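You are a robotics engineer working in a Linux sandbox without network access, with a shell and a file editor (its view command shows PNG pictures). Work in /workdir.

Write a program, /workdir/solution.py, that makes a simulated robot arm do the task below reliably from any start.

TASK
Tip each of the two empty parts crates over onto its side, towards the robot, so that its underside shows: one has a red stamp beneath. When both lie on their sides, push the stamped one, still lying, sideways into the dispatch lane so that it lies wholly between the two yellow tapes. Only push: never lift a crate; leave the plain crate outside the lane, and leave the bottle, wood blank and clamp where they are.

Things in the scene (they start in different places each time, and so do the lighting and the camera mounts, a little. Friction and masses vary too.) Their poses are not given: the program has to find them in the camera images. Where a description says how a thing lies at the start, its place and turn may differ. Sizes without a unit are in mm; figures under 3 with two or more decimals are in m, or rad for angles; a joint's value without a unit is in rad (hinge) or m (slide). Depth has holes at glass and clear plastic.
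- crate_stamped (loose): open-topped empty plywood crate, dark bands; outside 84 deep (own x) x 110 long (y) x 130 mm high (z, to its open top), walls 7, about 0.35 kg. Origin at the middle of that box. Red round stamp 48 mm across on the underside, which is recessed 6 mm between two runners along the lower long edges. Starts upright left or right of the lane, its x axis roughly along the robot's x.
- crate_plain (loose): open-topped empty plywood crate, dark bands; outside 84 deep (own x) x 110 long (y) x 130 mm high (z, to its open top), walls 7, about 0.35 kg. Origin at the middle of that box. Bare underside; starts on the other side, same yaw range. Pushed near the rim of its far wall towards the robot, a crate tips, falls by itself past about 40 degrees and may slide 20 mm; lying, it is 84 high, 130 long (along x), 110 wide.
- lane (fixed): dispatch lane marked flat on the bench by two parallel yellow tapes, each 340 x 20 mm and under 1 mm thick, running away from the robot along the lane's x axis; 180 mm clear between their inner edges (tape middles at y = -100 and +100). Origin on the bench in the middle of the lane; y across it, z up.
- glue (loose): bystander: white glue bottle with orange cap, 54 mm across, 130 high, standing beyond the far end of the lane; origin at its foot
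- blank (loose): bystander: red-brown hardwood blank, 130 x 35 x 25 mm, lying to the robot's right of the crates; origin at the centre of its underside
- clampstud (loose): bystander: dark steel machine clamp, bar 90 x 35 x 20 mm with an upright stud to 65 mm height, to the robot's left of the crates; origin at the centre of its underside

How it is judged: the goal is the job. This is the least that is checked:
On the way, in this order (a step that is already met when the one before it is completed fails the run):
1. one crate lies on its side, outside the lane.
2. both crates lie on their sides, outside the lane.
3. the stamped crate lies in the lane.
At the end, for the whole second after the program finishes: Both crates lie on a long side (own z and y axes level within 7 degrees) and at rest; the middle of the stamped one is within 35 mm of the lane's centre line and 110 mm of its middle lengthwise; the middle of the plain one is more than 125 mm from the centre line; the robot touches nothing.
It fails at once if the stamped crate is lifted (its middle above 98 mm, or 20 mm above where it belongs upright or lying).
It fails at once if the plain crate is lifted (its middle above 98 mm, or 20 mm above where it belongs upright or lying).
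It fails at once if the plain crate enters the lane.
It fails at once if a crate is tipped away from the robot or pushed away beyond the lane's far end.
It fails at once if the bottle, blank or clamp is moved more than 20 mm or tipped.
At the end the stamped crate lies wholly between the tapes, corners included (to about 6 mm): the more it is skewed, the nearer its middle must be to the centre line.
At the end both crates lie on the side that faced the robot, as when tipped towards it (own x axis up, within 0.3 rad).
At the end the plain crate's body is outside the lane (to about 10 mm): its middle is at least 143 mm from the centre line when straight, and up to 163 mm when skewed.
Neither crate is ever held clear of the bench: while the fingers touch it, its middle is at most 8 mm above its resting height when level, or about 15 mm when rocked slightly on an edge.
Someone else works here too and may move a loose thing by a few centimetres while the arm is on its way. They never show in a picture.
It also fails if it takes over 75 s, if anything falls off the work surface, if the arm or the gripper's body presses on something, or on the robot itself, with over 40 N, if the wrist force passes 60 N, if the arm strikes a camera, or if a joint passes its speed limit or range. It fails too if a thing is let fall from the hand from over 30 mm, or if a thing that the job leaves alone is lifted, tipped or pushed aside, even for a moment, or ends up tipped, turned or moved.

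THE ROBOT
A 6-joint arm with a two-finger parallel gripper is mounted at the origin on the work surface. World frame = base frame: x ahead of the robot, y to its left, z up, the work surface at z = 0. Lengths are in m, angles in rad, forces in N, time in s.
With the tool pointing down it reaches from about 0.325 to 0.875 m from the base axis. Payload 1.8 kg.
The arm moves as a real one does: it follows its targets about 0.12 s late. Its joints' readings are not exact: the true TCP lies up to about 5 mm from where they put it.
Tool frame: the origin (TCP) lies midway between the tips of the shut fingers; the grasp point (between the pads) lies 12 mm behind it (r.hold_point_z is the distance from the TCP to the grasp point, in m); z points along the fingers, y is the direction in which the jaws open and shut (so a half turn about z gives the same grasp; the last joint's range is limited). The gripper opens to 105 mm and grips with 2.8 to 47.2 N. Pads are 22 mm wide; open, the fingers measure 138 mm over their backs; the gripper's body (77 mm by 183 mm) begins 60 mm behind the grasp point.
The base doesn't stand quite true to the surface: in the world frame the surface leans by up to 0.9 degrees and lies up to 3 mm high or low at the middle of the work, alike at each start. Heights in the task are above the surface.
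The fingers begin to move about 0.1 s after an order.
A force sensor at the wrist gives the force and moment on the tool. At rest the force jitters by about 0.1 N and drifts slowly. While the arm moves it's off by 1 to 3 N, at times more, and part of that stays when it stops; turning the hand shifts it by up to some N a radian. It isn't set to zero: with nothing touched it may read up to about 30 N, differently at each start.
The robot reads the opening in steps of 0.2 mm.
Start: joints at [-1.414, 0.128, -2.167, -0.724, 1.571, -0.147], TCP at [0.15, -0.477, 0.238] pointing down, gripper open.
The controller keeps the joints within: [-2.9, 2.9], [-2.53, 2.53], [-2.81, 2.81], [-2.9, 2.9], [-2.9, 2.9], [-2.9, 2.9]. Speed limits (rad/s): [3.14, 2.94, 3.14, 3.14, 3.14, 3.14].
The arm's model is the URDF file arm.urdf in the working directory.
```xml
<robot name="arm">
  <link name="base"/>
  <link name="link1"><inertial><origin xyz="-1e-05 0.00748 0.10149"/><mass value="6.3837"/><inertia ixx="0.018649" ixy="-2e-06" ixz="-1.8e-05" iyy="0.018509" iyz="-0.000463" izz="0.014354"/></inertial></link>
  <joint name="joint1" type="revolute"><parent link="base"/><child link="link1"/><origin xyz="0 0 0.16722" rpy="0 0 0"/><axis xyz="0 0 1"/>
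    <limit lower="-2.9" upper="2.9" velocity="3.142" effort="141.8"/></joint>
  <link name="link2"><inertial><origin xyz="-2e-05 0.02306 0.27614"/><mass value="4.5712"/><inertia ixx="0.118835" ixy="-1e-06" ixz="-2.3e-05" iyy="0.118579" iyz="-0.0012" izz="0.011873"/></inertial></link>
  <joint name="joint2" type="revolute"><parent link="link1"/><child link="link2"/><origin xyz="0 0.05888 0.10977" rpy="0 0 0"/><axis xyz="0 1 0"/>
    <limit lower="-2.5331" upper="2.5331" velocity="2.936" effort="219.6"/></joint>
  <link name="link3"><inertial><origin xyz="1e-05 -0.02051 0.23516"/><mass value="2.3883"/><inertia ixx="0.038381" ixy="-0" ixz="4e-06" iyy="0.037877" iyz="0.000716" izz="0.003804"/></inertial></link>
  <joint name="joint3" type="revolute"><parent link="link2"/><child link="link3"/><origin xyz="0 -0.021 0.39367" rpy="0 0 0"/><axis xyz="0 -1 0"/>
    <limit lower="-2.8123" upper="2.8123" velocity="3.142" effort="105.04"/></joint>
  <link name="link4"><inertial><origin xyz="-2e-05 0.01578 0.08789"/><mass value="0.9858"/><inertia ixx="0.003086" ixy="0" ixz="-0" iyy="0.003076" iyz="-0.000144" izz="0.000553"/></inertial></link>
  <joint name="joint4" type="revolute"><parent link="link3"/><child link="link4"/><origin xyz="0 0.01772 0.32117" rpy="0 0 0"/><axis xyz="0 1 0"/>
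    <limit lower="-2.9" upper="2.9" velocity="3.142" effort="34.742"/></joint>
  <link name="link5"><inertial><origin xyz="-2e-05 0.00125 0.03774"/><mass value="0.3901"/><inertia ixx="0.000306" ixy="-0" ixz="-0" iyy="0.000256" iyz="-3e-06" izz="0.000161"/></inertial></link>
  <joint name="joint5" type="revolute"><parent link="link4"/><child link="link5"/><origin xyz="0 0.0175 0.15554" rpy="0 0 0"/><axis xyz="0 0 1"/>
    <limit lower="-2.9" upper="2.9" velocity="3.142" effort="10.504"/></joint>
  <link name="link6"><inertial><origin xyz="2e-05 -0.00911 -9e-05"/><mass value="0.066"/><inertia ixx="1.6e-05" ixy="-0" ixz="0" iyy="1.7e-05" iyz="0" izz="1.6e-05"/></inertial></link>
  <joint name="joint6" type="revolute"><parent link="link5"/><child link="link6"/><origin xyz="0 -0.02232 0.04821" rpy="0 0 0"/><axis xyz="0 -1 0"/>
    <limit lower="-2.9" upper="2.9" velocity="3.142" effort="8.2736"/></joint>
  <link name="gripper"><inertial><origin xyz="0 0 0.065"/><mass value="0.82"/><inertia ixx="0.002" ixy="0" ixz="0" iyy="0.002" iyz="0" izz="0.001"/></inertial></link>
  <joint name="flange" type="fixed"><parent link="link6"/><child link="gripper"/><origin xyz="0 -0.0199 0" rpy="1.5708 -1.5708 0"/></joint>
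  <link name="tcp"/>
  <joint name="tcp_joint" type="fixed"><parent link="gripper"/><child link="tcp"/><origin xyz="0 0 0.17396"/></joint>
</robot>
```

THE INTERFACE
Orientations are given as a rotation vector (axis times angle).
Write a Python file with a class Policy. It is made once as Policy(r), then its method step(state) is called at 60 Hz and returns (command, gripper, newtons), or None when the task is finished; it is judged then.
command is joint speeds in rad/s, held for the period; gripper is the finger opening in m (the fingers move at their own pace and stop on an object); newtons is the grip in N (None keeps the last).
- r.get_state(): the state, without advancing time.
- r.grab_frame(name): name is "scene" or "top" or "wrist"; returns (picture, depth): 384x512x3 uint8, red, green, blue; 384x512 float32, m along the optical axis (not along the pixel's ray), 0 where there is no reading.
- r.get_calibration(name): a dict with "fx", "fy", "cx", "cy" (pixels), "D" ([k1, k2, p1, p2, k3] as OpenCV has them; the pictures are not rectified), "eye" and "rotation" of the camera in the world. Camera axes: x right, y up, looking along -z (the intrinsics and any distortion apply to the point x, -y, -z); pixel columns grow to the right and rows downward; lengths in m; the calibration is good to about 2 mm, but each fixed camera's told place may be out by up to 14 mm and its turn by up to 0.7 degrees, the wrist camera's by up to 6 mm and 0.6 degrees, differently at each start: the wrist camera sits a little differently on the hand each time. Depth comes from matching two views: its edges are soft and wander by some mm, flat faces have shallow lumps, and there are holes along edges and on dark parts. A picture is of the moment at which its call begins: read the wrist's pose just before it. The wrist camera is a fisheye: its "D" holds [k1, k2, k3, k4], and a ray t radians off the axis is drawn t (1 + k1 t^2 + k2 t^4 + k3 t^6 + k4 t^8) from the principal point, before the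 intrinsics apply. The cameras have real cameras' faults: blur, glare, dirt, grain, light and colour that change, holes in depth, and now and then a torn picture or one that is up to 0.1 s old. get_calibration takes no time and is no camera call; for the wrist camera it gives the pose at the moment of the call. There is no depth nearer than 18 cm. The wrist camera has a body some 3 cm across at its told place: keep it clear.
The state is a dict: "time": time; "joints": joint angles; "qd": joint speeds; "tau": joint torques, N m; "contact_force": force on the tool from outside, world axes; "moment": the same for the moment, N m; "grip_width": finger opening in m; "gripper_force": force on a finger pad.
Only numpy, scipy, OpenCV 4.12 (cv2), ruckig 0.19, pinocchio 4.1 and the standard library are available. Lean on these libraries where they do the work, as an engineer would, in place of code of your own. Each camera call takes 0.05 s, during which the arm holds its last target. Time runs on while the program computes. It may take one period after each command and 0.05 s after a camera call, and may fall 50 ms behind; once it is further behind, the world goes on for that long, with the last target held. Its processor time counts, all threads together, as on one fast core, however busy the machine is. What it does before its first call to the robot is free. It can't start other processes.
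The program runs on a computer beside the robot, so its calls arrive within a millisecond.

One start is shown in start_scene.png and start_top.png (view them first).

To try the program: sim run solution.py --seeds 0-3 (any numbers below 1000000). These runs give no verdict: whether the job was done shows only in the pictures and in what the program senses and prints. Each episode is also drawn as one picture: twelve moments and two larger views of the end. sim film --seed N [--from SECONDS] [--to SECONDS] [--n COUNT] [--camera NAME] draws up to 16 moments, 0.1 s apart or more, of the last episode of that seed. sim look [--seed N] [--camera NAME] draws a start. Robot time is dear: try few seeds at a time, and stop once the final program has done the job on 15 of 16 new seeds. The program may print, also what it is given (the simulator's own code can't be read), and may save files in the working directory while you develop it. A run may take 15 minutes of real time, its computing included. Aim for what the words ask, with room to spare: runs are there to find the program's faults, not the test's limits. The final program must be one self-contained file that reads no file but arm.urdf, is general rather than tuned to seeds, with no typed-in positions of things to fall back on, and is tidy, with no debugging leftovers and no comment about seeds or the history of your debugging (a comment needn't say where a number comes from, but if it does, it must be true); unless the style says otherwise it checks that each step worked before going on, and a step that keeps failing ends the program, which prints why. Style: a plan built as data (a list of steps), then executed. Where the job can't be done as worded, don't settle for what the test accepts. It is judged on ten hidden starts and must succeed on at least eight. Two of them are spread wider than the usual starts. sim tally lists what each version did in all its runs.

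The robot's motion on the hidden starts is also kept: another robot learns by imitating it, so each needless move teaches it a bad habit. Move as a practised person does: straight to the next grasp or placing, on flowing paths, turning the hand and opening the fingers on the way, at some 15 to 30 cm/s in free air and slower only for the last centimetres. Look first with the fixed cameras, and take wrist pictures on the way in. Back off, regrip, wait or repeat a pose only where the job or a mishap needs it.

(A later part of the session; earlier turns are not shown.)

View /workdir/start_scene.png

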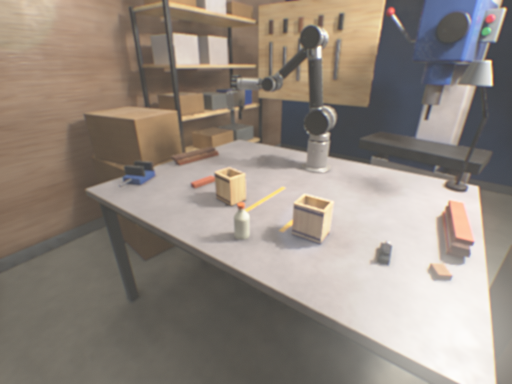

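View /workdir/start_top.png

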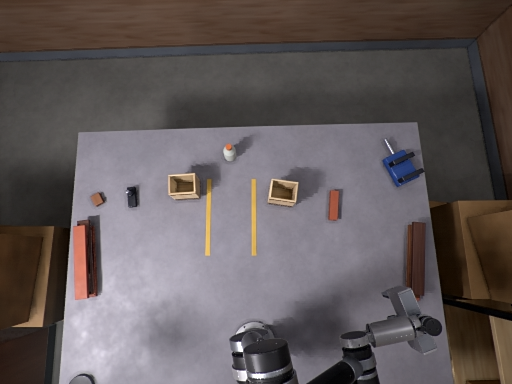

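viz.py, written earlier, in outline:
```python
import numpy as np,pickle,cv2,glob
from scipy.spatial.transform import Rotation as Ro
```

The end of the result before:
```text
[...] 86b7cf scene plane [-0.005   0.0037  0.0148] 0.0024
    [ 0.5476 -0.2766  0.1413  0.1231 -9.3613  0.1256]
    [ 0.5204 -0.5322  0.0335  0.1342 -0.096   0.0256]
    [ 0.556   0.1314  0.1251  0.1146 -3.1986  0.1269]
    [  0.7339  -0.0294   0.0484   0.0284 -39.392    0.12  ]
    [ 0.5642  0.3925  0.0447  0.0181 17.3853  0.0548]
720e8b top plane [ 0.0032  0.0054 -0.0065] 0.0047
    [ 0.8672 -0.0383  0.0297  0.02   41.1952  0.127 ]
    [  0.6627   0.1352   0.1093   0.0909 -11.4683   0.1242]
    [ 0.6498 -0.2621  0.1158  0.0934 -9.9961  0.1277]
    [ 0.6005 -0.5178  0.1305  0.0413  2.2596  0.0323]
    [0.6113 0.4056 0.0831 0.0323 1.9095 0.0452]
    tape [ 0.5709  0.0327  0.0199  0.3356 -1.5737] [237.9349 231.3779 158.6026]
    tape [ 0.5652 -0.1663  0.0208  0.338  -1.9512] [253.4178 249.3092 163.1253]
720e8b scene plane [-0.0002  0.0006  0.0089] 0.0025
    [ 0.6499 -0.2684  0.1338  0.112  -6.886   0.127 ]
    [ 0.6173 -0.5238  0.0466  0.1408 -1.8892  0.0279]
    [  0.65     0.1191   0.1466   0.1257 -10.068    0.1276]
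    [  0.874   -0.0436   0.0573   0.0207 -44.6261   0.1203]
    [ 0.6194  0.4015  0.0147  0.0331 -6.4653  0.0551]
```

```bash
cd /workdir; cat > solution.py <<'E'
"""Tip two crates towards the robot, then push the stamped one into the dispatch lane.

The fixed cameras give the layout and show the stamp; wrist pictures taken on the way in
correct each route. The job is a list of steps (Policy.make_plan), each an action with a check.

A hand pose is (x, y, z, yaw, lean): the TCP, the heading of the tool's x axis (the side
the wrist camera is on), and how far the fingers lean that way from straight down.
"""
from dataclasses import dataclass
from functools import partial
from typing import Callable

import cv2
import numpy as np
import pinocchio as pin
from scipy.interpolate import BSpline
from scipy.optimize import least_squares
from scipy.spatial.transform import Rotation

DT = 1 / 60
TRIES = 3
TIME_LIMIT = 70.0

# Things, in m.
DEEP, WIDE, HIGH, WALL = 0.084, 0.110, 0.130, 0.007
FALL_SLIDE = 0.020
STAMP_AREA = np.pi * 0.024 ** 2
TAPE_Y, TAPE_LENGTH, TAPE_WIDTH = 0.100, 0.340, 0.020
LANE_HALF = TAPE_Y - TAPE_WIDTH / 2
FINGER_HALF = 0.011

# Motion.
FREE, DESCENT, PUSH, TIP, TOUCH = 0.27, 0.15, 0.14, 0.10, 0.07   # m/s
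ACCELERATION = 0.7       # m/s^2
TURN_RADIUS = 0.15       # m of path that one radian of turning counts as
JOINT_SPEED = 2.4        # rad/s
BUMP_FORCE = 14.0        # N
HOVER = 0.215            # fingertip height for travelling over the crates
STANDOFF = 0.022         # gap between fingers and crate while the hand comes down
TIP_HEIGHT = 0.110       # where the fingertips meet the far wall
TIP_ANGLE = np.radians(52)


class Failure(Exception):
    """The job cannot go on."""


class Bump(Exception):
    """The hand met something that does not give way."""


# ---------------------------------------------------------------- geometry

def axes(yaw):
    """Rows: the x and y directions of a frame turned by yaw."""
    c, s = np.cos(yaw), np.sin(yaw)
    return np.array([[c, s], [-s, c]])


def box_distance(xy, pose, half):
    """Signed distance of points from a rectangle at pose (x, y, yaw); negative inside."""
    d = np.abs((xy - pose[:2]) @ axes(pose[2]).T) - half
    return np.linalg.norm(np.maximum(d, 0), axis=-1) + np.minimum(d.max(axis=-1), 0)


def thin(rows, count):
    return rows[np.linspace(0, len(rows) - 1, min(count, len(rows))).astype(int)]


@dataclass(eq=False)
class Crate:
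    xy: np.ndarray
    yaw: float
    lying: bool

    @property
    def pose(self):
        return np.r_[self.xy, self.yaw]

    @property
    def half(self):
        """Half the footprint: away from the robot, and sideways."""
        return np.array([HIGH if self.lying else DEEP, WIDE]) / 2

    @property
    def height(self):
        return DEEP if self.lying else HIGH

    def point(self, ahead, left=0.0):
        return self.xy + np.array([ahead, left]) @ axes(self.yaw)

    def corners(self):
        return np.array([self.point(*(self.half * (i, j))) for i in (-1, 1) for j in (-1, 1)])

    def fallen(self):
        """Where the crate will lie once it has been tipped."""
        return Crate(self.point(-(DEEP + HIGH + FALL_SLIDE) / 2), self.yaw, True)


@dataclass
class Lane:
    xy: np.ndarray
    yaw: float

    def local(self, xy):
        return (xy - self.xy) @ axes(self.yaw).T

    def world(self, along, across):
        return self.xy + np.array([along, across]) @ axes(self.yaw)

    def side(self, crate):
        return 1.0 if self.local(crate.xy)[1] > 0 else -1.0

    def gap_outside(self, crate):
        """How far the crate's nearest corner stays out of the lane."""
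        return (self.side(crate) * self.local(crate.corners())[:, 1]).min() - LANE_HALF

    def gap_inside(self, crate):
        """How far the crate's farthest corner stays within the tapes."""
        return LANE_HALF - np.abs(self.local(crate.corners())[:, 1]).max()


# ---------------------------------------------------------------- vision

class Camera:
    def __init__(self, robot, name, stride):
        self.robot, self.name, self.stride = robot, name, stride
        cal = robot.get_calibration(name)
        matrix = np.array([[cal["fx"], 0, cal["cx"]], [0, cal["fy"], cal["cy"]], [0, 0, 1]])
        v, u = np.mgrid[0:384:stride, 0:512:stride].astype(float)
        undistort = cv2.fisheye.undistortPoints if name == "wrist" else cv2.undistortPoints
        flat = undistort(np.dstack([u, v]).reshape(-1, 1, 2), matrix, np.asarray(cal["D"], float))
        flat = flat.reshape(*u.shape, 2)
        self.rays = np.dstack([flat[..., 0], -flat[..., 1], -np.ones_like(u)])
        self.pixel_angle = stride / cal["fx"]

    def look(self):
        cal = self.robot.get_calibration(self.name)
        picture, depth = self.robot.grab_frame(self.name)
        rays = self.rays @ Rotation.from_rotvec(cal["rotation"]).as_matrix().T
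        s = self.stride
        return View(picture[::s, ::s], depth[::s, ::s], np.asarray(cal["eye"]), rays, self.pixel_angle)


class View:
    """One picture as world points, with heights above the bench plane fitted in it."""

    def __init__(self, picture, depth, eye, rays, pixel_angle):
        self.colour = picture.astype(np.float32)
        self.depth, self.eye, self.rays, self.pixel_angle = depth, eye, rays, pixel_angle
        points = eye + rays * depth[..., None]
        self.xy = points[..., :2]
        x, y = points[..., 0], points[..., 1]
        self.valid = (depth > 0) & (x > 0.2) & (np.hypot(x, y) < 1.0)
        self.plane = self.fit_bench(points[self.valid & (np.abs(points[..., 2]) < 0.045)])
        self.height = points[..., 2] - self.bench_z(self.xy)

    @staticmethod
    def fit_bench(points):
        """Coefficients of z = a x + b y + c."""
        if len(points) < 200:
            return np.zeros(3)
        points = thin(points, 2000)
        terms = np.c_[points[:, :2], np.ones(len(points))]
        plane = np.array([0, 0, np.median(points[:, 2])])
        for tolerance in (0.02, 0.01, 0.007):
            near = np.abs(points[:, 2] - terms @ plane) < tolerance
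            plane = np.linalg.lstsq(terms[near], points[near, 2], rcond=None)[0]
        return plane

    def bench_z(self, xy):
        return xy @ self.plane[:2] + self.plane[2]

    def crossing(self, mask, height):
        """Where the rays of the masked pixels pass the given height above the bench."""
        rays = self.rays[mask]
        drop = self.bench_z(self.eye[:2]) + height - self.eye[2]
        return self.eye[:2] + rays[:, :2] * (drop / (rays[:, 2] - rays[:, :2] @ self.plane[:2]))[:, None]

    def blobs(self):
        """Masks of the things that stand as high as a crate does, largest first."""
        tall = self.valid & (self.height > 0.05) & (self.height < HIGH + 0.02)
        joined = cv2.dilate(tall.astype(np.uint8), np.ones((3, 3), np.uint8))
        _, labels, stats, _ = cv2.connectedComponentsWithStats(joined)
        order = 1 + np.argsort(-stats[1:, cv2.CC_STAT_AREA])
        masks = [tall & (labels == i) for i in order[:12]]
        return [mask for mask in masks if mask.sum() > 80]

    def fit_crate(self, mask, yaw):
        """The crate that explains a blob, or None; yaw is a first guess."""
        top = np.percentile(self.height[mask], 92)
        crate = Crate(np.zeros(2), yaw, lying=top < (DEEP + HIGH) / 2)
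        if abs(top - crate.height) > 0.013:
            return None
        body = thin(self.xy[mask & (self.height > top - 0.025)], 500)
        local = body @ axes(yaw).T
        crate.xy = np.percentile(local, [1, 99], axis=0).mean(axis=0) @ axes(yaw)
        if crate.lying:
            # The top face lies within the outline; rays that pass lower lie outside it.
            passed = self.crossing(self.valid & (self.height < DEEP / 2), DEEP)
            passed = thin(passed[box_distance(passed, crate.pose, crate.half) < 0.025], 500)

            def misfit(pose):
                return np.r_[np.maximum(box_distance(body, pose, crate.half - 0.002), 0),
                             np.minimum(box_distance(passed, pose, crate.half + 0.002), 0)]
        else:
            def misfit(pose):
                return box_distance(body, pose, crate.half - WALL / 2)

        fit = least_squares(misfit, crate.pose, x_scale=[0.01, 0.01, 0.15], loss="soft_l1",
                            f_scale=0.003, max_nfev=20, ftol=1e-4)
        crate.xy, crate.yaw = fit.x[:2], fit.x[2]
        seen = np.ptp(np.percentile(body @ axes(crate.yaw).T, [1, 99], axis=0), axis=0)
        fits = np.mean(np.abs(fit.fun) < 0.008) > 0.9
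        return crate if fits and seen[0] > 0.035 and seen[1] > 0.85 * WIDE else None

    def find_crate(self, guess):
        """The crate at or near the guess, upright or lying, or None."""
        for mask in self.blobs():
            if np.linalg.norm(np.median(self.xy[mask], axis=0) - guess.xy) < 0.16:
                crate = self.fit_crate(mask, guess.yaw)
                if crate:
                    return crate
        return None

    def tape_points(self):
        """Places of the yellow pixels that lie flat on the bench."""
        red, green, blue = np.moveaxis(self.colour, -1, 0)
        yellow = (np.minimum(red, green) - blue) / (green + 20)
        raised = (self.valid & (self.height > 0.02)).astype(np.uint8)
        flat = self.valid & (np.abs(self.height) < 0.012) & (cv2.dilate(raised, np.ones((5, 5), np.uint8)) == 0)
        if not flat.any():
            return np.empty((0, 2))
        return self.crossing(flat & (yellow > np.median(yellow[flat]) + 0.11), 0.0)

    def find_lane(self):
        """The best pair of parallel tapes running away from the robot, or None."""
        points = self.tape_points()
        edges = np.arange(-0.8, 0.8, 0.005)
        apart = round(2 * TAPE_Y / 0.005)
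        votes, lane = 0, None
        for yaw in np.radians(np.arange(-30, 31)):
            count = np.convolve(np.histogram(points @ axes(yaw)[1], edges)[0], np.ones(5), "same")
            pair = np.sqrt(count[:-apart] * count[apart:])
            if pair.max() > votes:
                votes, lane = pair.max(), Lane((edges[pair.argmax()] + 0.0025 + TAPE_Y) * axes(yaw)[1], yaw)
        if votes < 80:
            return None
        local = lane.local(points)
        local = local[np.abs(np.abs(local[:, 1]) - TAPE_Y) < 0.8 * TAPE_WIDTH]
        local = local[np.abs(local[:, 0] - np.median(local[:, 0])) < 0.7 * TAPE_LENGTH]
        slope, offset = np.polyfit(local[:, 0], local[:, 1] - np.sign(local[:, 1]) * TAPE_Y, 1)
        middle = np.percentile(local[:, 0], [2, 98]).mean()
        return Lane(lane.world(middle, offset + slope * middle), lane.yaw + np.arctan(slope))

    def lane_shift(self, lane):
        """How far to the left of the given lane the tapes appear, or None if they do not show."""
        along, across = lane.local(self.tape_points()).T
        off = across - np.sign(across) * TAPE_Y
        near = (np.abs(off) < 0.05) & (np.abs(along) < TAPE_LENGTH / 2)
        if near.sum() < 60:
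            return None
        low, middle, high = np.percentile(off[near], [15, 50, 85])
        return middle if 0.5 * TAPE_WIDTH < high - low < 1.2 * TAPE_WIDTH else None

    def stamp_share(self, crate):
        """The red area on a lying crate's underside, as a share of a whole stamp."""
        ahead, left = axes(crate.yaw)
        middle = crate.point(HIGH / 2)
        facing = -self.rays[..., :2] @ ahead
        depth = (self.eye[:2] - middle) @ ahead / np.maximum(facing, 1e-3)
        hit = self.eye + self.rays * depth[..., None]
        measured = self.depth > 0
        on_plane = ((np.abs((hit[..., :2] - middle) @ left) < WIDE / 2 + 0.02) & (depth > 0)
                    & (np.abs(hit[..., 2] - self.bench_z(middle) - DEEP / 2) < DEEP / 2 + 0.01))
        on_crate = (np.abs(self.depth - depth) < 0.06) & (self.height > 0.01) & (self.height < DEEP)
        red, green, blue = np.moveaxis(self.colour, -1, 0)
        is_red = (red - green > 0.33 * red + 5) & (green - blue < 0.5 * (red - green))
        stamp = on_plane & (on_crate | ~measured) & is_red
        return ((depth[stamp] * self.pixel_angle) ** 2 / facing[stamp]).sum() / STAMP_AREA


# ---------------------------------------------------------------- motion

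def hand_rotation(yaw, lean):
    return pin.rpy.rpyToMatrix(np.pi, -lean, yaw)


def knot(xy, z, yaw, speed, lean=0.0):
    """A control point of a route: a hand pose and the speed near it."""
    return np.array([xy[0], xy[1], z, yaw, lean, speed])


class Path:
    """A timed B-spline along control points, which may be moved while it is followed."""
    METRIC = np.array([1, 1, 1, TURN_RADIUS, TURN_RADIUS])

    def __init__(self, pose, velocity, route):
        speed = np.linalg.norm(velocity * self.METRIC)
        lead = [pose, pose + 0.2 * velocity] if speed > 0.01 else [pose]
        self.lead = np.c_[lead, np.full(len(lead), FREE)]
        self.retarget(route)
        self.points = self.goal.copy()
        self.drift = np.zeros_like(self.points)
        count = len(self.points)
        degree = min(3, count - 1)
        knots = np.r_[np.zeros(degree), np.linspace(0, 1, count - degree + 1), np.ones(degree)]
        self.basis = BSpline(knots, np.eye(count), degree)
        self.u = np.linspace(0, 1, 30 * count)
        self.times = self.schedule(self.basis(self.u) @ self.points, speed)
        self.time = 0.0

    def schedule(self, samples, first_speed):
        """Times of the samples, within the route's speeds and the acceleration limit."""
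        steps = np.diff(samples[:, :5] * self.METRIC, axis=0)
        length = np.linalg.norm(steps, axis=1) + 1e-9
        bend = np.linalg.norm(np.diff(steps / length[:, None], axis=0), axis=1) / length[1:]
        speed = np.r_[first_speed, np.minimum(samples[1:-1, 5], np.sqrt(ACCELERATION / (bend + 1e-6))), 0]
        gain = 2 * ACCELERATION * np.r_[0, np.cumsum(length)]
        square = np.minimum.accumulate(speed ** 2 - gain) + gain
        square = np.minimum.accumulate((square + gain)[::-1])[::-1] - gain
        speed = np.sqrt(np.maximum(square, 1e-8))
        return np.r_[0, np.cumsum(2 * length / (speed[1:] + speed[:-1]))]

    def retarget(self, route):
        self.goal = np.vstack([self.lead, route])

    @property
    def finished(self):
        return self.time >= self.times[-1]

    @property
    def progress(self):
        """The index in the route, as a fraction, of the control point being passed."""
        return self.weights() @ np.arange(len(self.points)) - len(self.lead)

    def weights(self):
        return self.basis(np.interp(self.time, self.times, self.u))

    def advance(self):
        """The next pose. The control points glide to their goals, critically damped."""
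        rate = 11.0
        self.drift += (rate ** 2 * (self.goal - self.points) - 2 * rate * self.drift) * DT
        self.points += self.drift * DT
        self.time += DT
        return (self.weights() @ self.points)[:5]


class Arm:
    """Turns hand poses into joint speeds, and watches the wrist force."""

    def __init__(self):
        self.model = pin.buildModelFromUrdf("arm.urdf")
        self.data = self.model.createData()
        self.tcp = self.model.getFrameId("tcp")

    def start(self, state):
        self.state = state
        self.target = np.array(state["joints"])
        self.opening = state["grip_width"]
        self.rest_force = np.array(state["contact_force"])
        self.adopt(self.target)

    def adopt(self, joints):
        """Take the pose at these joint angles as the place from which to move on."""
        pin.framesForwardKinematics(self.model, self.data, joints)
        hand = self.data.oMf[self.tcp]
        _, pitch, yaw = pin.rpy.matrixToRpy(hand.rotation)
        self.pose = np.r_[hand.translation, yaw, -pitch]
        self.velocity = np.zeros(5)

    def solve(self, pose):
        joints, rotation = self.target.copy(), hand_rotation(*pose[3:])
        for _ in range(3):
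            jacobian = pin.computeFrameJacobian(self.model, self.data, joints, self.tcp, pin.LOCAL_WORLD_ALIGNED)
            pin.framesForwardKinematics(self.model, self.data, joints)
            hand = self.data.oMf[self.tcp]
            error = np.r_[pose[:3] - hand.translation, pin.log3(rotation @ hand.rotation.T)]
            joints += jacobian.T @ np.linalg.solve(jacobian @ jacobian.T + 1e-4 * np.eye(6), error)
        if np.linalg.norm(error[:3]) > 0.01:
            raise Failure("the hand cannot reach its route")
        return np.clip(joints, self.model.lowerPositionLimit + 0.03, self.model.upperPositionLimit - 0.03)

    def command(self, pose):
        self.velocity, self.pose = (pose - self.pose) / DT, pose
        speeds = (self.solve(pose) - self.target) / DT
        speeds /= max(1.0, np.abs(speeds).max() / JOINT_SPEED)
        self.target += speeds * DT
        return speeds, self.opening, None

    def follow(self, path, watch=None):
        """Yield the commands along a path, until its end or until watch() is true."""
        while not path.finished:
            force = self.state["contact_force"] - self.rest_force
            self.rest_force += force * DT
            if np.linalg.norm(force) > BUMP_FORCE and self.velocity[2] < 0.05:
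                self.adopt(np.array(self.state["joints"]))
                raise Bump
            if watch and watch():
                return
            yield self.command(path.advance())

    def path(self, route):
        return Path(self.pose, self.velocity, route)

    def go(self, route):
        yield from self.follow(self.path(route))

    def wait(self, seconds):
        for _ in range(round(seconds / DT)):
            yield self.command(self.pose)

    def rise(self):
        """Straight up to travelling height."""
        x, y, z, yaw, lean = self.pose
        path = self.path([knot((x, y), max(z, HOVER), yaw, DESCENT, lean)])
        while not path.finished:
            yield self.command(path.advance())
        self.rest_force = np.array(self.state["contact_force"])


# ---------------------------------------------------------------- the job

@dataclass
class Step:
    name: str
    action: Callable    # a generator of commands
    done: Callable      # the check; the action runs only while it is false


class Policy:
    def __init__(self, r):
        self.arm = Arm()
        self.top, self.scene, self.wrist = Camera(r, "top", 1), Camera(r, "scene", 1), Camera(r, "wrist", 3)
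        self.lane = None
        self.crates = {}
        self.bench_readings = []
        self.commands = None

    def step(self, state):
        if self.commands is None:
            self.arm.start(state)
            self.commands = self.execute(self.make_plan())
        self.arm.state = state
        if state["time"] > TIME_LIMIT:
            print("Stopped: out of time.")
            return None
        return next(self.commands, None)

    def make_plan(self):
        return [
            Step("find the lane and the crates", self.survey, lambda: bool(self.crates)),
            Step("tip the nearer crate", partial(self.tip, "nearer"), partial(self.lies, "nearer")),
            Step("tip the farther crate", partial(self.tip, "farther"), partial(self.lies, "farther")),
            Step("find the stamp", self.find_stamp, lambda: "stamped" in self.crates),
            Step("keep the plain crate out of the lane", self.push_plain_out, self.plain_is_out),
            Step("push the stamped crate into the lane", self.push_stamped_in, self.stamped_is_in),
        ]

    def execute(self, plan):
        try:
            for step in plan:
                yield from self.carry_out(step)
            print("Done: the stamped crate lies in the lane and the plain one outside it.")
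        except Failure as why:
            print(f"Stopped at '{step.name}': {why}.")
            yield from self.arm.rise()
        yield from self.arm.wait(0.15)

    def carry_out(self, step):
        for attempt in range(TRIES + 1):
            if step.done():
                return
            if attempt == TRIES:
                raise Failure(f"it did not work in {TRIES} tries")
            if attempt:
                print(f"Trying again: {step.name}.")
            try:
                yield from step.action()
            except Bump:
                print(f"The hand bumped into something during: {step.name}.")
                yield from self.arm.rise()

    # ---- checks

    def lies(self, name):
        return self.crates[name].lying

    def plain_is_out(self):
        return self.lane.gap_outside(self.crates["plain"]) > 0.003

    def stamped_is_in(self):
        crate = self.crates["stamped"]
        along = self.lane.local(crate.xy)[0]
        return crate.lying and self.lane.gap_inside(crate) > 0.010 and abs(along) < (TAPE_LENGTH - HIGH) / 2

    def can_fall(self, crate):
        return self.lane.gap_outside(crate.fallen()) > 0.0

    # ---- looking

    @property
    def bench(self):
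        """Height of the bench, as the wrist camera has lately seen it."""
        return float(np.clip(np.median(self.bench_readings[-5:]), -0.01, 0.01)) if self.bench_readings else 0.0

    def survey(self):
        view = self.top.look()
        lane = view.find_lane()
        if lane:
            found = [view.fit_crate(mask, lane.yaw) for mask in view.blobs()]
            found = sorted(filter(None, found), key=lambda crate: np.linalg.norm(crate.xy - lane.xy))[:2]
            if len(found) == 2 and lane.side(found[0]) != lane.side(found[1]):
                found.sort(key=lambda crate: np.linalg.norm(crate.xy - self.arm.pose[:2]))
                self.lane, self.crates = lane, dict(zip(("nearer", "farther"), found))
                return
        yield from self.arm.wait(0.2)

    def observe(self, crate, guess=None):
        """Update a crate and the lane from a wrist picture; False if the crate does not show."""
        view = self.wrist.look()
        seen = view.find_crate(guess or crate)
        if seen is None:
            return False
        shift = view.lane_shift(self.lane)
        if shift is not None:
            # The crates were placed relative to the tapes, so they take the same correction.
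            for thing in (self.lane, self.crates["nearer"], self.crates["farther"]):
                thing.xy = thing.xy + shift * axes(self.lane.yaw)[1]
        crate.xy, crate.yaw, crate.lying = seen.xy, seen.yaw, seen.lying
        self.bench_readings.append(view.bench_z(crate.xy))
        return True

    def search(self, crate, guess=None):
        """Hold the wrist camera over a crate that it has missed."""
        place = guess or crate
        yield from self.arm.rise()
        yaw = self.arm.pose[3]
        yield from self.arm.go([knot(place.xy - 0.03 * axes(yaw)[0], HOVER + 0.03, yaw, FREE)])
        for _ in range(TRIES):
            yield from self.arm.wait(0.25)
            if self.observe(crate, guess):
                return
        raise Failure("the wrist camera cannot find the crate")

    def find_stamp(self):
        pair = self.crates["nearer"], self.crates["farther"]
        view = self.scene.look()
        shares = [view.stamp_share(crate) for crate in pair]
        for i in (1, 0):
            if max(shares) > 0.3:
                break
            yield from self.arm.rise()
            place = pair[i].point(HIGH / 2 + 0.04)
            yield from self.arm.go([knot(place, HOVER, pair[i].yaw, FREE), knot(place, HIGH, pair[i].yaw, DESCENT)])
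            yield from self.arm.wait(0.25)
            shares[i] = self.wrist.look().stamp_share(pair[i])
        best = int(np.argmax(shares))
        if shares[best] > max(0.3, 2 * shares[1 - best]):
            self.crates.update(stamped=pair[best], plain=pair[1 - best])

    # ---- moving

    def way_in(self, landing):
        """Control points from where the hand is to just above a landing knot."""
        xy, yaw, lean = landing[:2], landing[3], landing[4]
        here = self.departure
        between = (here[:2] + xy) / 2
        return [knot(between, HOVER + 0.01, yaw + 0.3 * (here[3] - yaw), FREE, lean / 2),
                knot(xy, HOVER, yaw, FREE, lean),
                knot(xy, HOVER - 0.055, yaw, DESCENT, lean)]

    def approach(self, crate, stroke, worthwhile=lambda: True):
        """Head for the first knot of stroke(), correcting by wrist pictures on the way.

        Returns the path, which goes on through the stroke, once a picture from just above has
        confirmed the crate's place; None if the pictures show that the stroke is not wanted.
        """
        def route():
            knots = stroke()
            return self.way_in(knots[0]) + knots

        for _ in range(2 * TRIES):
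            self.departure = self.arm.pose
            path = self.arm.path(route())
            for mark in (0.55, 1.25, 2.0):
                yield from self.arm.follow(path, lambda: path.progress >= mark)
                before = crate.corners()
                seen = self.observe(crate)
                if not worthwhile():
                    return None
                path.retarget(route())
            if not seen:
                yield from self.search(crate)
            elif np.abs(crate.corners() - before).max() < 0.010:
                return path
        raise Failure("the crate does not stay in one place")

    def finish(self, path, crate, guess, mark):
        """Run the stroke and see, while the hand lifts away, where it left the crate."""
        yield from self.arm.follow(path, lambda: path.progress >= mark)
        if not self.observe(crate, guess):
            yield from self.arm.follow(path)
            if not self.observe(crate, guess):
                yield from self.search(crate, guess)

    def tip_stroke(self, crate):
        """Down behind the far wall, up the arc that the wall takes about the near edge, and away."""
        reach = np.linalg.norm(crate.point(DEEP / 2 + FINGER_HALF + STANDOFF))
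        lean = float(np.clip(6 * (reach - 0.81), 0, 0.45))

        def at(ahead, z, speed):
            """The fingers' leading edge, measured from the edge that the crate turns on."""
            place = crate.point(ahead - DEEP / 2 + FINGER_HALF + 0.02 * lean)
            return knot(place, z + self.bench, crate.yaw, speed, lean)

        low = TIP_HEIGHT - 0.6 * STANDOFF
        knots = [at(DEEP + STANDOFF, low + 0.015, DESCENT), at(DEEP + STANDOFF, low - 0.004, TIP)]
        for angle in np.linspace(0, TIP_ANGLE, 6):
            ahead, z = np.array([DEEP, TIP_HEIGHT]) @ axes(angle)
            knots.append(at(ahead, z, TIP if angle else TOUCH))
        return knots + [at(ahead - 0.025, z + 0.015, TIP), at(ahead - 0.025, z + 0.05, DESCENT),
                        at(ahead - 0.02, HOVER + 0.01, DESCENT)]

    def tip(self, name):
        crate = self.crates[name]
        if not self.can_fall(crate):
            yield from self.push_outwards(crate, crate.fallen())
        self.arm.opening = 0.05
        stroke = partial(self.tip_stroke, crate)
        path = yield from self.approach(crate, stroke, lambda: not crate.lying and self.can_fall(crate))
        if path:
            yield from self.finish(path, crate, crate.fallen(), len(path.points) - len(path.lead) - 1.8)

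    def push_stroke(self, crate, goal):
        """Down beside the crate, across to goal() with both fingers on its side, and away."""
        end = goal()
        towards = self.push_side
        z = self.bench + (0.036 if crate.lying else 0.072)

        def at(share, gap, z, speed):
            yaw = crate.yaw + min(1.0, 1.5 * share) * (end.yaw - crate.yaw)
            moving = Crate(crate.xy + share * (end.xy - crate.xy), yaw, crate.lying)
            place = moving.point(0.004 * crate.lying, -towards * (WIDE / 2 + FINGER_HALF + gap))
            return knot(place, z, yaw + towards * np.pi / 2, speed)

        return [at(0, STANDOFF, z + 0.03, DESCENT), at(0, STANDOFF, z, TIP), at(0, 0, z, TOUCH),
                at(0.15, 0, z, PUSH), at(0.5, 0, z, PUSH), at(0.85, 0, z, PUSH),
                at(1, 0, z, TOUCH), at(1, 0, z, TOUCH), at(1, 0, z, TOUCH),
                at(1, STANDOFF, z + 0.01, DESCENT), at(1, STANDOFF, z + 0.07, FREE),
                at(1, STANDOFF, crate.height + 0.085, FREE)]

    def push(self, crate, across):
        """Slide a crate sideways, squaring it, until its middle is `across` left of the lane's."""
        def goal():
            along = self.lane.local(crate.xy)[0]
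            if crate.lying:
                along = np.clip(along, -0.07, 0.07)
            return Crate(self.lane.world(along, across), self.lane.yaw, crate.lying)

        self.push_side = np.sign(across - self.lane.local(crate.xy)[1])
        self.arm.opening = 2 * crate.half[0] - 0.055
        path = yield from self.approach(crate, partial(self.push_stroke, crate, goal))
        yield from self.finish(path, crate, goal(), len(path.points) - len(path.lead) - 1.05)

    def push_outwards(self, crate, intruder):
        """Move a crate away from the lane, far enough for `intruder` to be clear of it."""
        across = self.lane.local(crate.xy)[1]
        yield from self.push(crate, across + np.sign(across) * (0.02 - self.lane.gap_outside(intruder)))

    def push_plain_out(self):
        yield from self.push_outwards(self.crates["plain"], self.crates["plain"])

    def push_stamped_in(self):
        yield from self.push(self.crates["stamped"], 0.0)
E
cat > dbg_tail.py <<'E'


# ======== development logging
import pickle, time, hashlib
np.set_printoptions(precision=4, suppress=True, linewidth=150)
_P=Policy
class _R:
    def __init__(s,r): s.r=r; s.frames=[]
    def get_calibration(s,n): return s.r.get_calibration(n)
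    def grab_frame(s,n):
        c=s.r.get_calibration(n); t=s.r.get_state()['time']; f=s.r.grab_frame(n); s.frames.append((n,t,c,f)); return f
class Policy(_P):
    def __init__(s,r):
        s.R=_R(r); s.log=[]; s.obs=[]; _P.__init__(s,s.R)
    def observe(s,crate,guess=None):
        g=guess or crate; g=(g.xy.copy(),g.yaw,g.lying); l0=s.lane.xy.copy(); t0=time.process_time()
        ok=_P.observe(s,crate,guess)
        s.obs.append((len(s.R.frames)-1,g,(l0,s.lane.yaw)))
        print(f"{s.arm.state['time']:.2f} obs {int(ok)} ly{int(crate.lying)}",crate.pose,'d',((crate.pose-np.r_[g[0],g[1]])*1000).round(),'lane dy %.0f'%(1000*(s.lane.xy-l0)[1]),'loc',(s.lane.local(crate.xy)*1000).round(),'out %.0f in %.0f'%(1000*s.lane.gap_outside(crate),1000*s.lane.gap_inside(crate)),'bz %.1f'%(1000*s.bench_readings[-1] if ok else 0),'z %.0f'%(1000*s.arm.pose[2]),'%.0fms'%(1000*(time.process_time()-t0)))
        return ok
    def step(s,st):
        o=_P.step(s,st)
        s.log.append((st,s.arm.pose.copy(),s.arm.target.copy()))
        if len(s.log)==1: print(s.lane,s.crates)
        if o is None:
            s.R.grab_frame('top');s.R.grab_frame('scene')
            h=hashlib.md5(np.asarray(s.R.frames[0][2]['eye']).tobytes()).hexdigest()[:6]
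            print('saved',h,'t=%.1f'%st['time'])
            pickle.dump(dict(log=s.log,frames=s.R.frames,obs=s.obs),open(f'/workdir/data/r_{h}.pkl','wb'))
        return o
_ss=View.stamp_share
def _s2(s,c):
    v=_ss(s,c); print('stamp %.2f'%v,c.xy); return v
View.stamp_share=_s2
E
cat > t1.py <<'E'
import pickle,time,numpy as np,solution as S
from viz import H
np.set_printoptions(precision=4,suppress=True)
class R:
    def __init__(s,o):s.o=o;s.i=0
    def get_calibration(s,n):return s.o[n][s.i][1]
    def grab_frame(s,n):return s.o[n][s.i][0]
for h in H:
    r=R(pickle.load(open(f'data/g_{h}.pkl','rb')));t=time.process_time();p=S.Policy(r);t1=time.process_time();p.arm.start(r.o['state'])
    for r.i in (0,1):
        p.crates={};t2=time.process_time();list(p.survey());print(h,'%.3f %.3f'%(t1-t,time.process_time()-t2),p.lane,[ (c.pose,p.lane.local(c.xy),round(p.lane.gap_outside(c.fallen()),3)) for c in p.crates.values()])
E
OMP_NUM_THREADS=1 python3 t1.py
```

```text
97f292 0.050 0.072 Lane(xy=array([ 0.5208, -0.0007]), yaw=np.float64(-0.055600963293430346)) [(array([ 0.6195, -0.2002,  0.0499]), array([ 0.1096, -0.1936]), np.float64(0.054)), (array([ 0.6532,  0.2159, -0.26  ]), array([0.1201, 0.2237]), np.float64(0.09))]
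97f292 0.050 0.056 Lane(xy=array([ 0.5186, -0.0005]), yaw=np.float64(-0.056138610919189307)) [(array([ 0.6196, -0.1993,  0.0471]), array([ 0.112 , -0.1928]), np.float64(0.053)), (array([ 0.6539,  0.2158, -0.2577]), array([0.1229, 0.2236]), np.float64(0.09))]
dd03d9 0.038 0.068 Lane(xy=array([0.4903, 0.1898]), yaw=np.float64(0.048909346474629536)) [(array([ 0.6062, -0.0353,  0.039 ]), array([ 0.1047, -0.2305]), np.float64(0.084)), (array([0.5758, 0.3956, 0.0764]), array([0.0954, 0.2014]), np.float64(0.051))]
dd03d9 0.038 0.069 Lane(xy=array([0.4901, 0.1898]), yaw=np.float64(0.04708603116995448)) [(array([ 0.6068, -0.0345,  0.0037]), array([ 0.106 , -0.2296]), np.float64(0.077)), (array([0.5758, 0.3952, 0.0744]), array([0.0952, 0.2011]), np.float64(0.051))]
779264 0.037 0.056 Lane(xy=array([0.5629, 0.0139]), yaw=np.float64(-0.044990596021855005)) [(array([ 0.6501, -0.1947, -0.2369]), array([ 0.0965, -0.2044]), np.float64(0.026)), (array([ 0.6835,  0.2254, -0.2024]), array([0.111 , 0.2167]), np.float64(0.081))]
779264 0.037 0.057 Lane(xy=array([0.5641, 0.0139]), yaw=np.float64(-0.045448716039018906)) [(array([ 0.6505, -0.1952, -0.2194]), array([ 0.0958, -0.205 ]), np.float64(0.029)), (array([ 0.6827,  0.2253, -0.2022]), array([0.1089, 0.2165]), np.float64(0.08))]
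266c4f 0.032 0.058 Lane(xy=array([0.5141, 0.0005]), yaw=np.float64(0.010238057389667264)) [(array([ 0.6335, -0.2238, -0.1213]), array([ 0.1172, -0.2255]), np.float64(0.057)), (array([ 0.6016,  0.207 , -0.0042]), array([0.0896, 0.2056]), np.float64(0.061))]
266c4f 0.032 0.056 Lane(xy=array([0.5158, 0.0005]), yaw=np.float64(0.010174887835202786)) [(array([ 0.6333, -0.224 , -0.138 ]), array([ 0.1152, -0.2256]), np.float64(0.054)), (array([ 0.6017,  0.2084, -0.0066]), array([0.0879, 0.207 ]), np.float64(0.063))]
86b7cf 0.034 0.067 Lane(xy=array([ 0.4378, -0.0591]), yaw=np.float64(-0.047523754440973016)) [(array([ 0.5521, -0.2737, -0.1917]), array([ 0.1244, -0.2089]), np.float64(0.038)), (array([ 0.5616,  0.1377, -0.0755]), array([0.1143, 0.2024]), np.float64(0.059))]
86b7cf 0.034 0.055 Lane(xy=array([ 0.4408, -0.0593]), yaw=np.float64(-0.04854075778601136)) [(array([ 0.5515, -0.2723, -0.2107]), array([ 0.1209, -0.2074]), np.float64(0.034)), (array([ 0.5608,  0.1382, -0.0654]), array([0.1103, 0.2031]), np.float64(0.059))]
720e8b 0.033 0.061 Lane(xy=array([ 0.5673, -0.0673]), yaw=np.float64(-0.0371347922860798)) [(array([ 0.6469, -0.2588, -0.1669]), array([ 0.0867, -0.1885]), np.float64(0.02)), (array([ 0.6593,  0.1335, -0.2295]), array([0.0845, 0.2041]), np.float64(0.07))]
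720e8b 0.033 0.075 Lane(xy=array([ 0.5675, -0.067 ]), yaw=np.float64(-0.024881451759820893)) [(array([ 0.6464, -0.2591, -0.1706]), array([ 0.0836, -0.1901]), np.float64(0.019)), (array([ 0.6598,  0.1339, -0.1969]), array([0.0873, 0.2031]), np.float64(0.068))]
```

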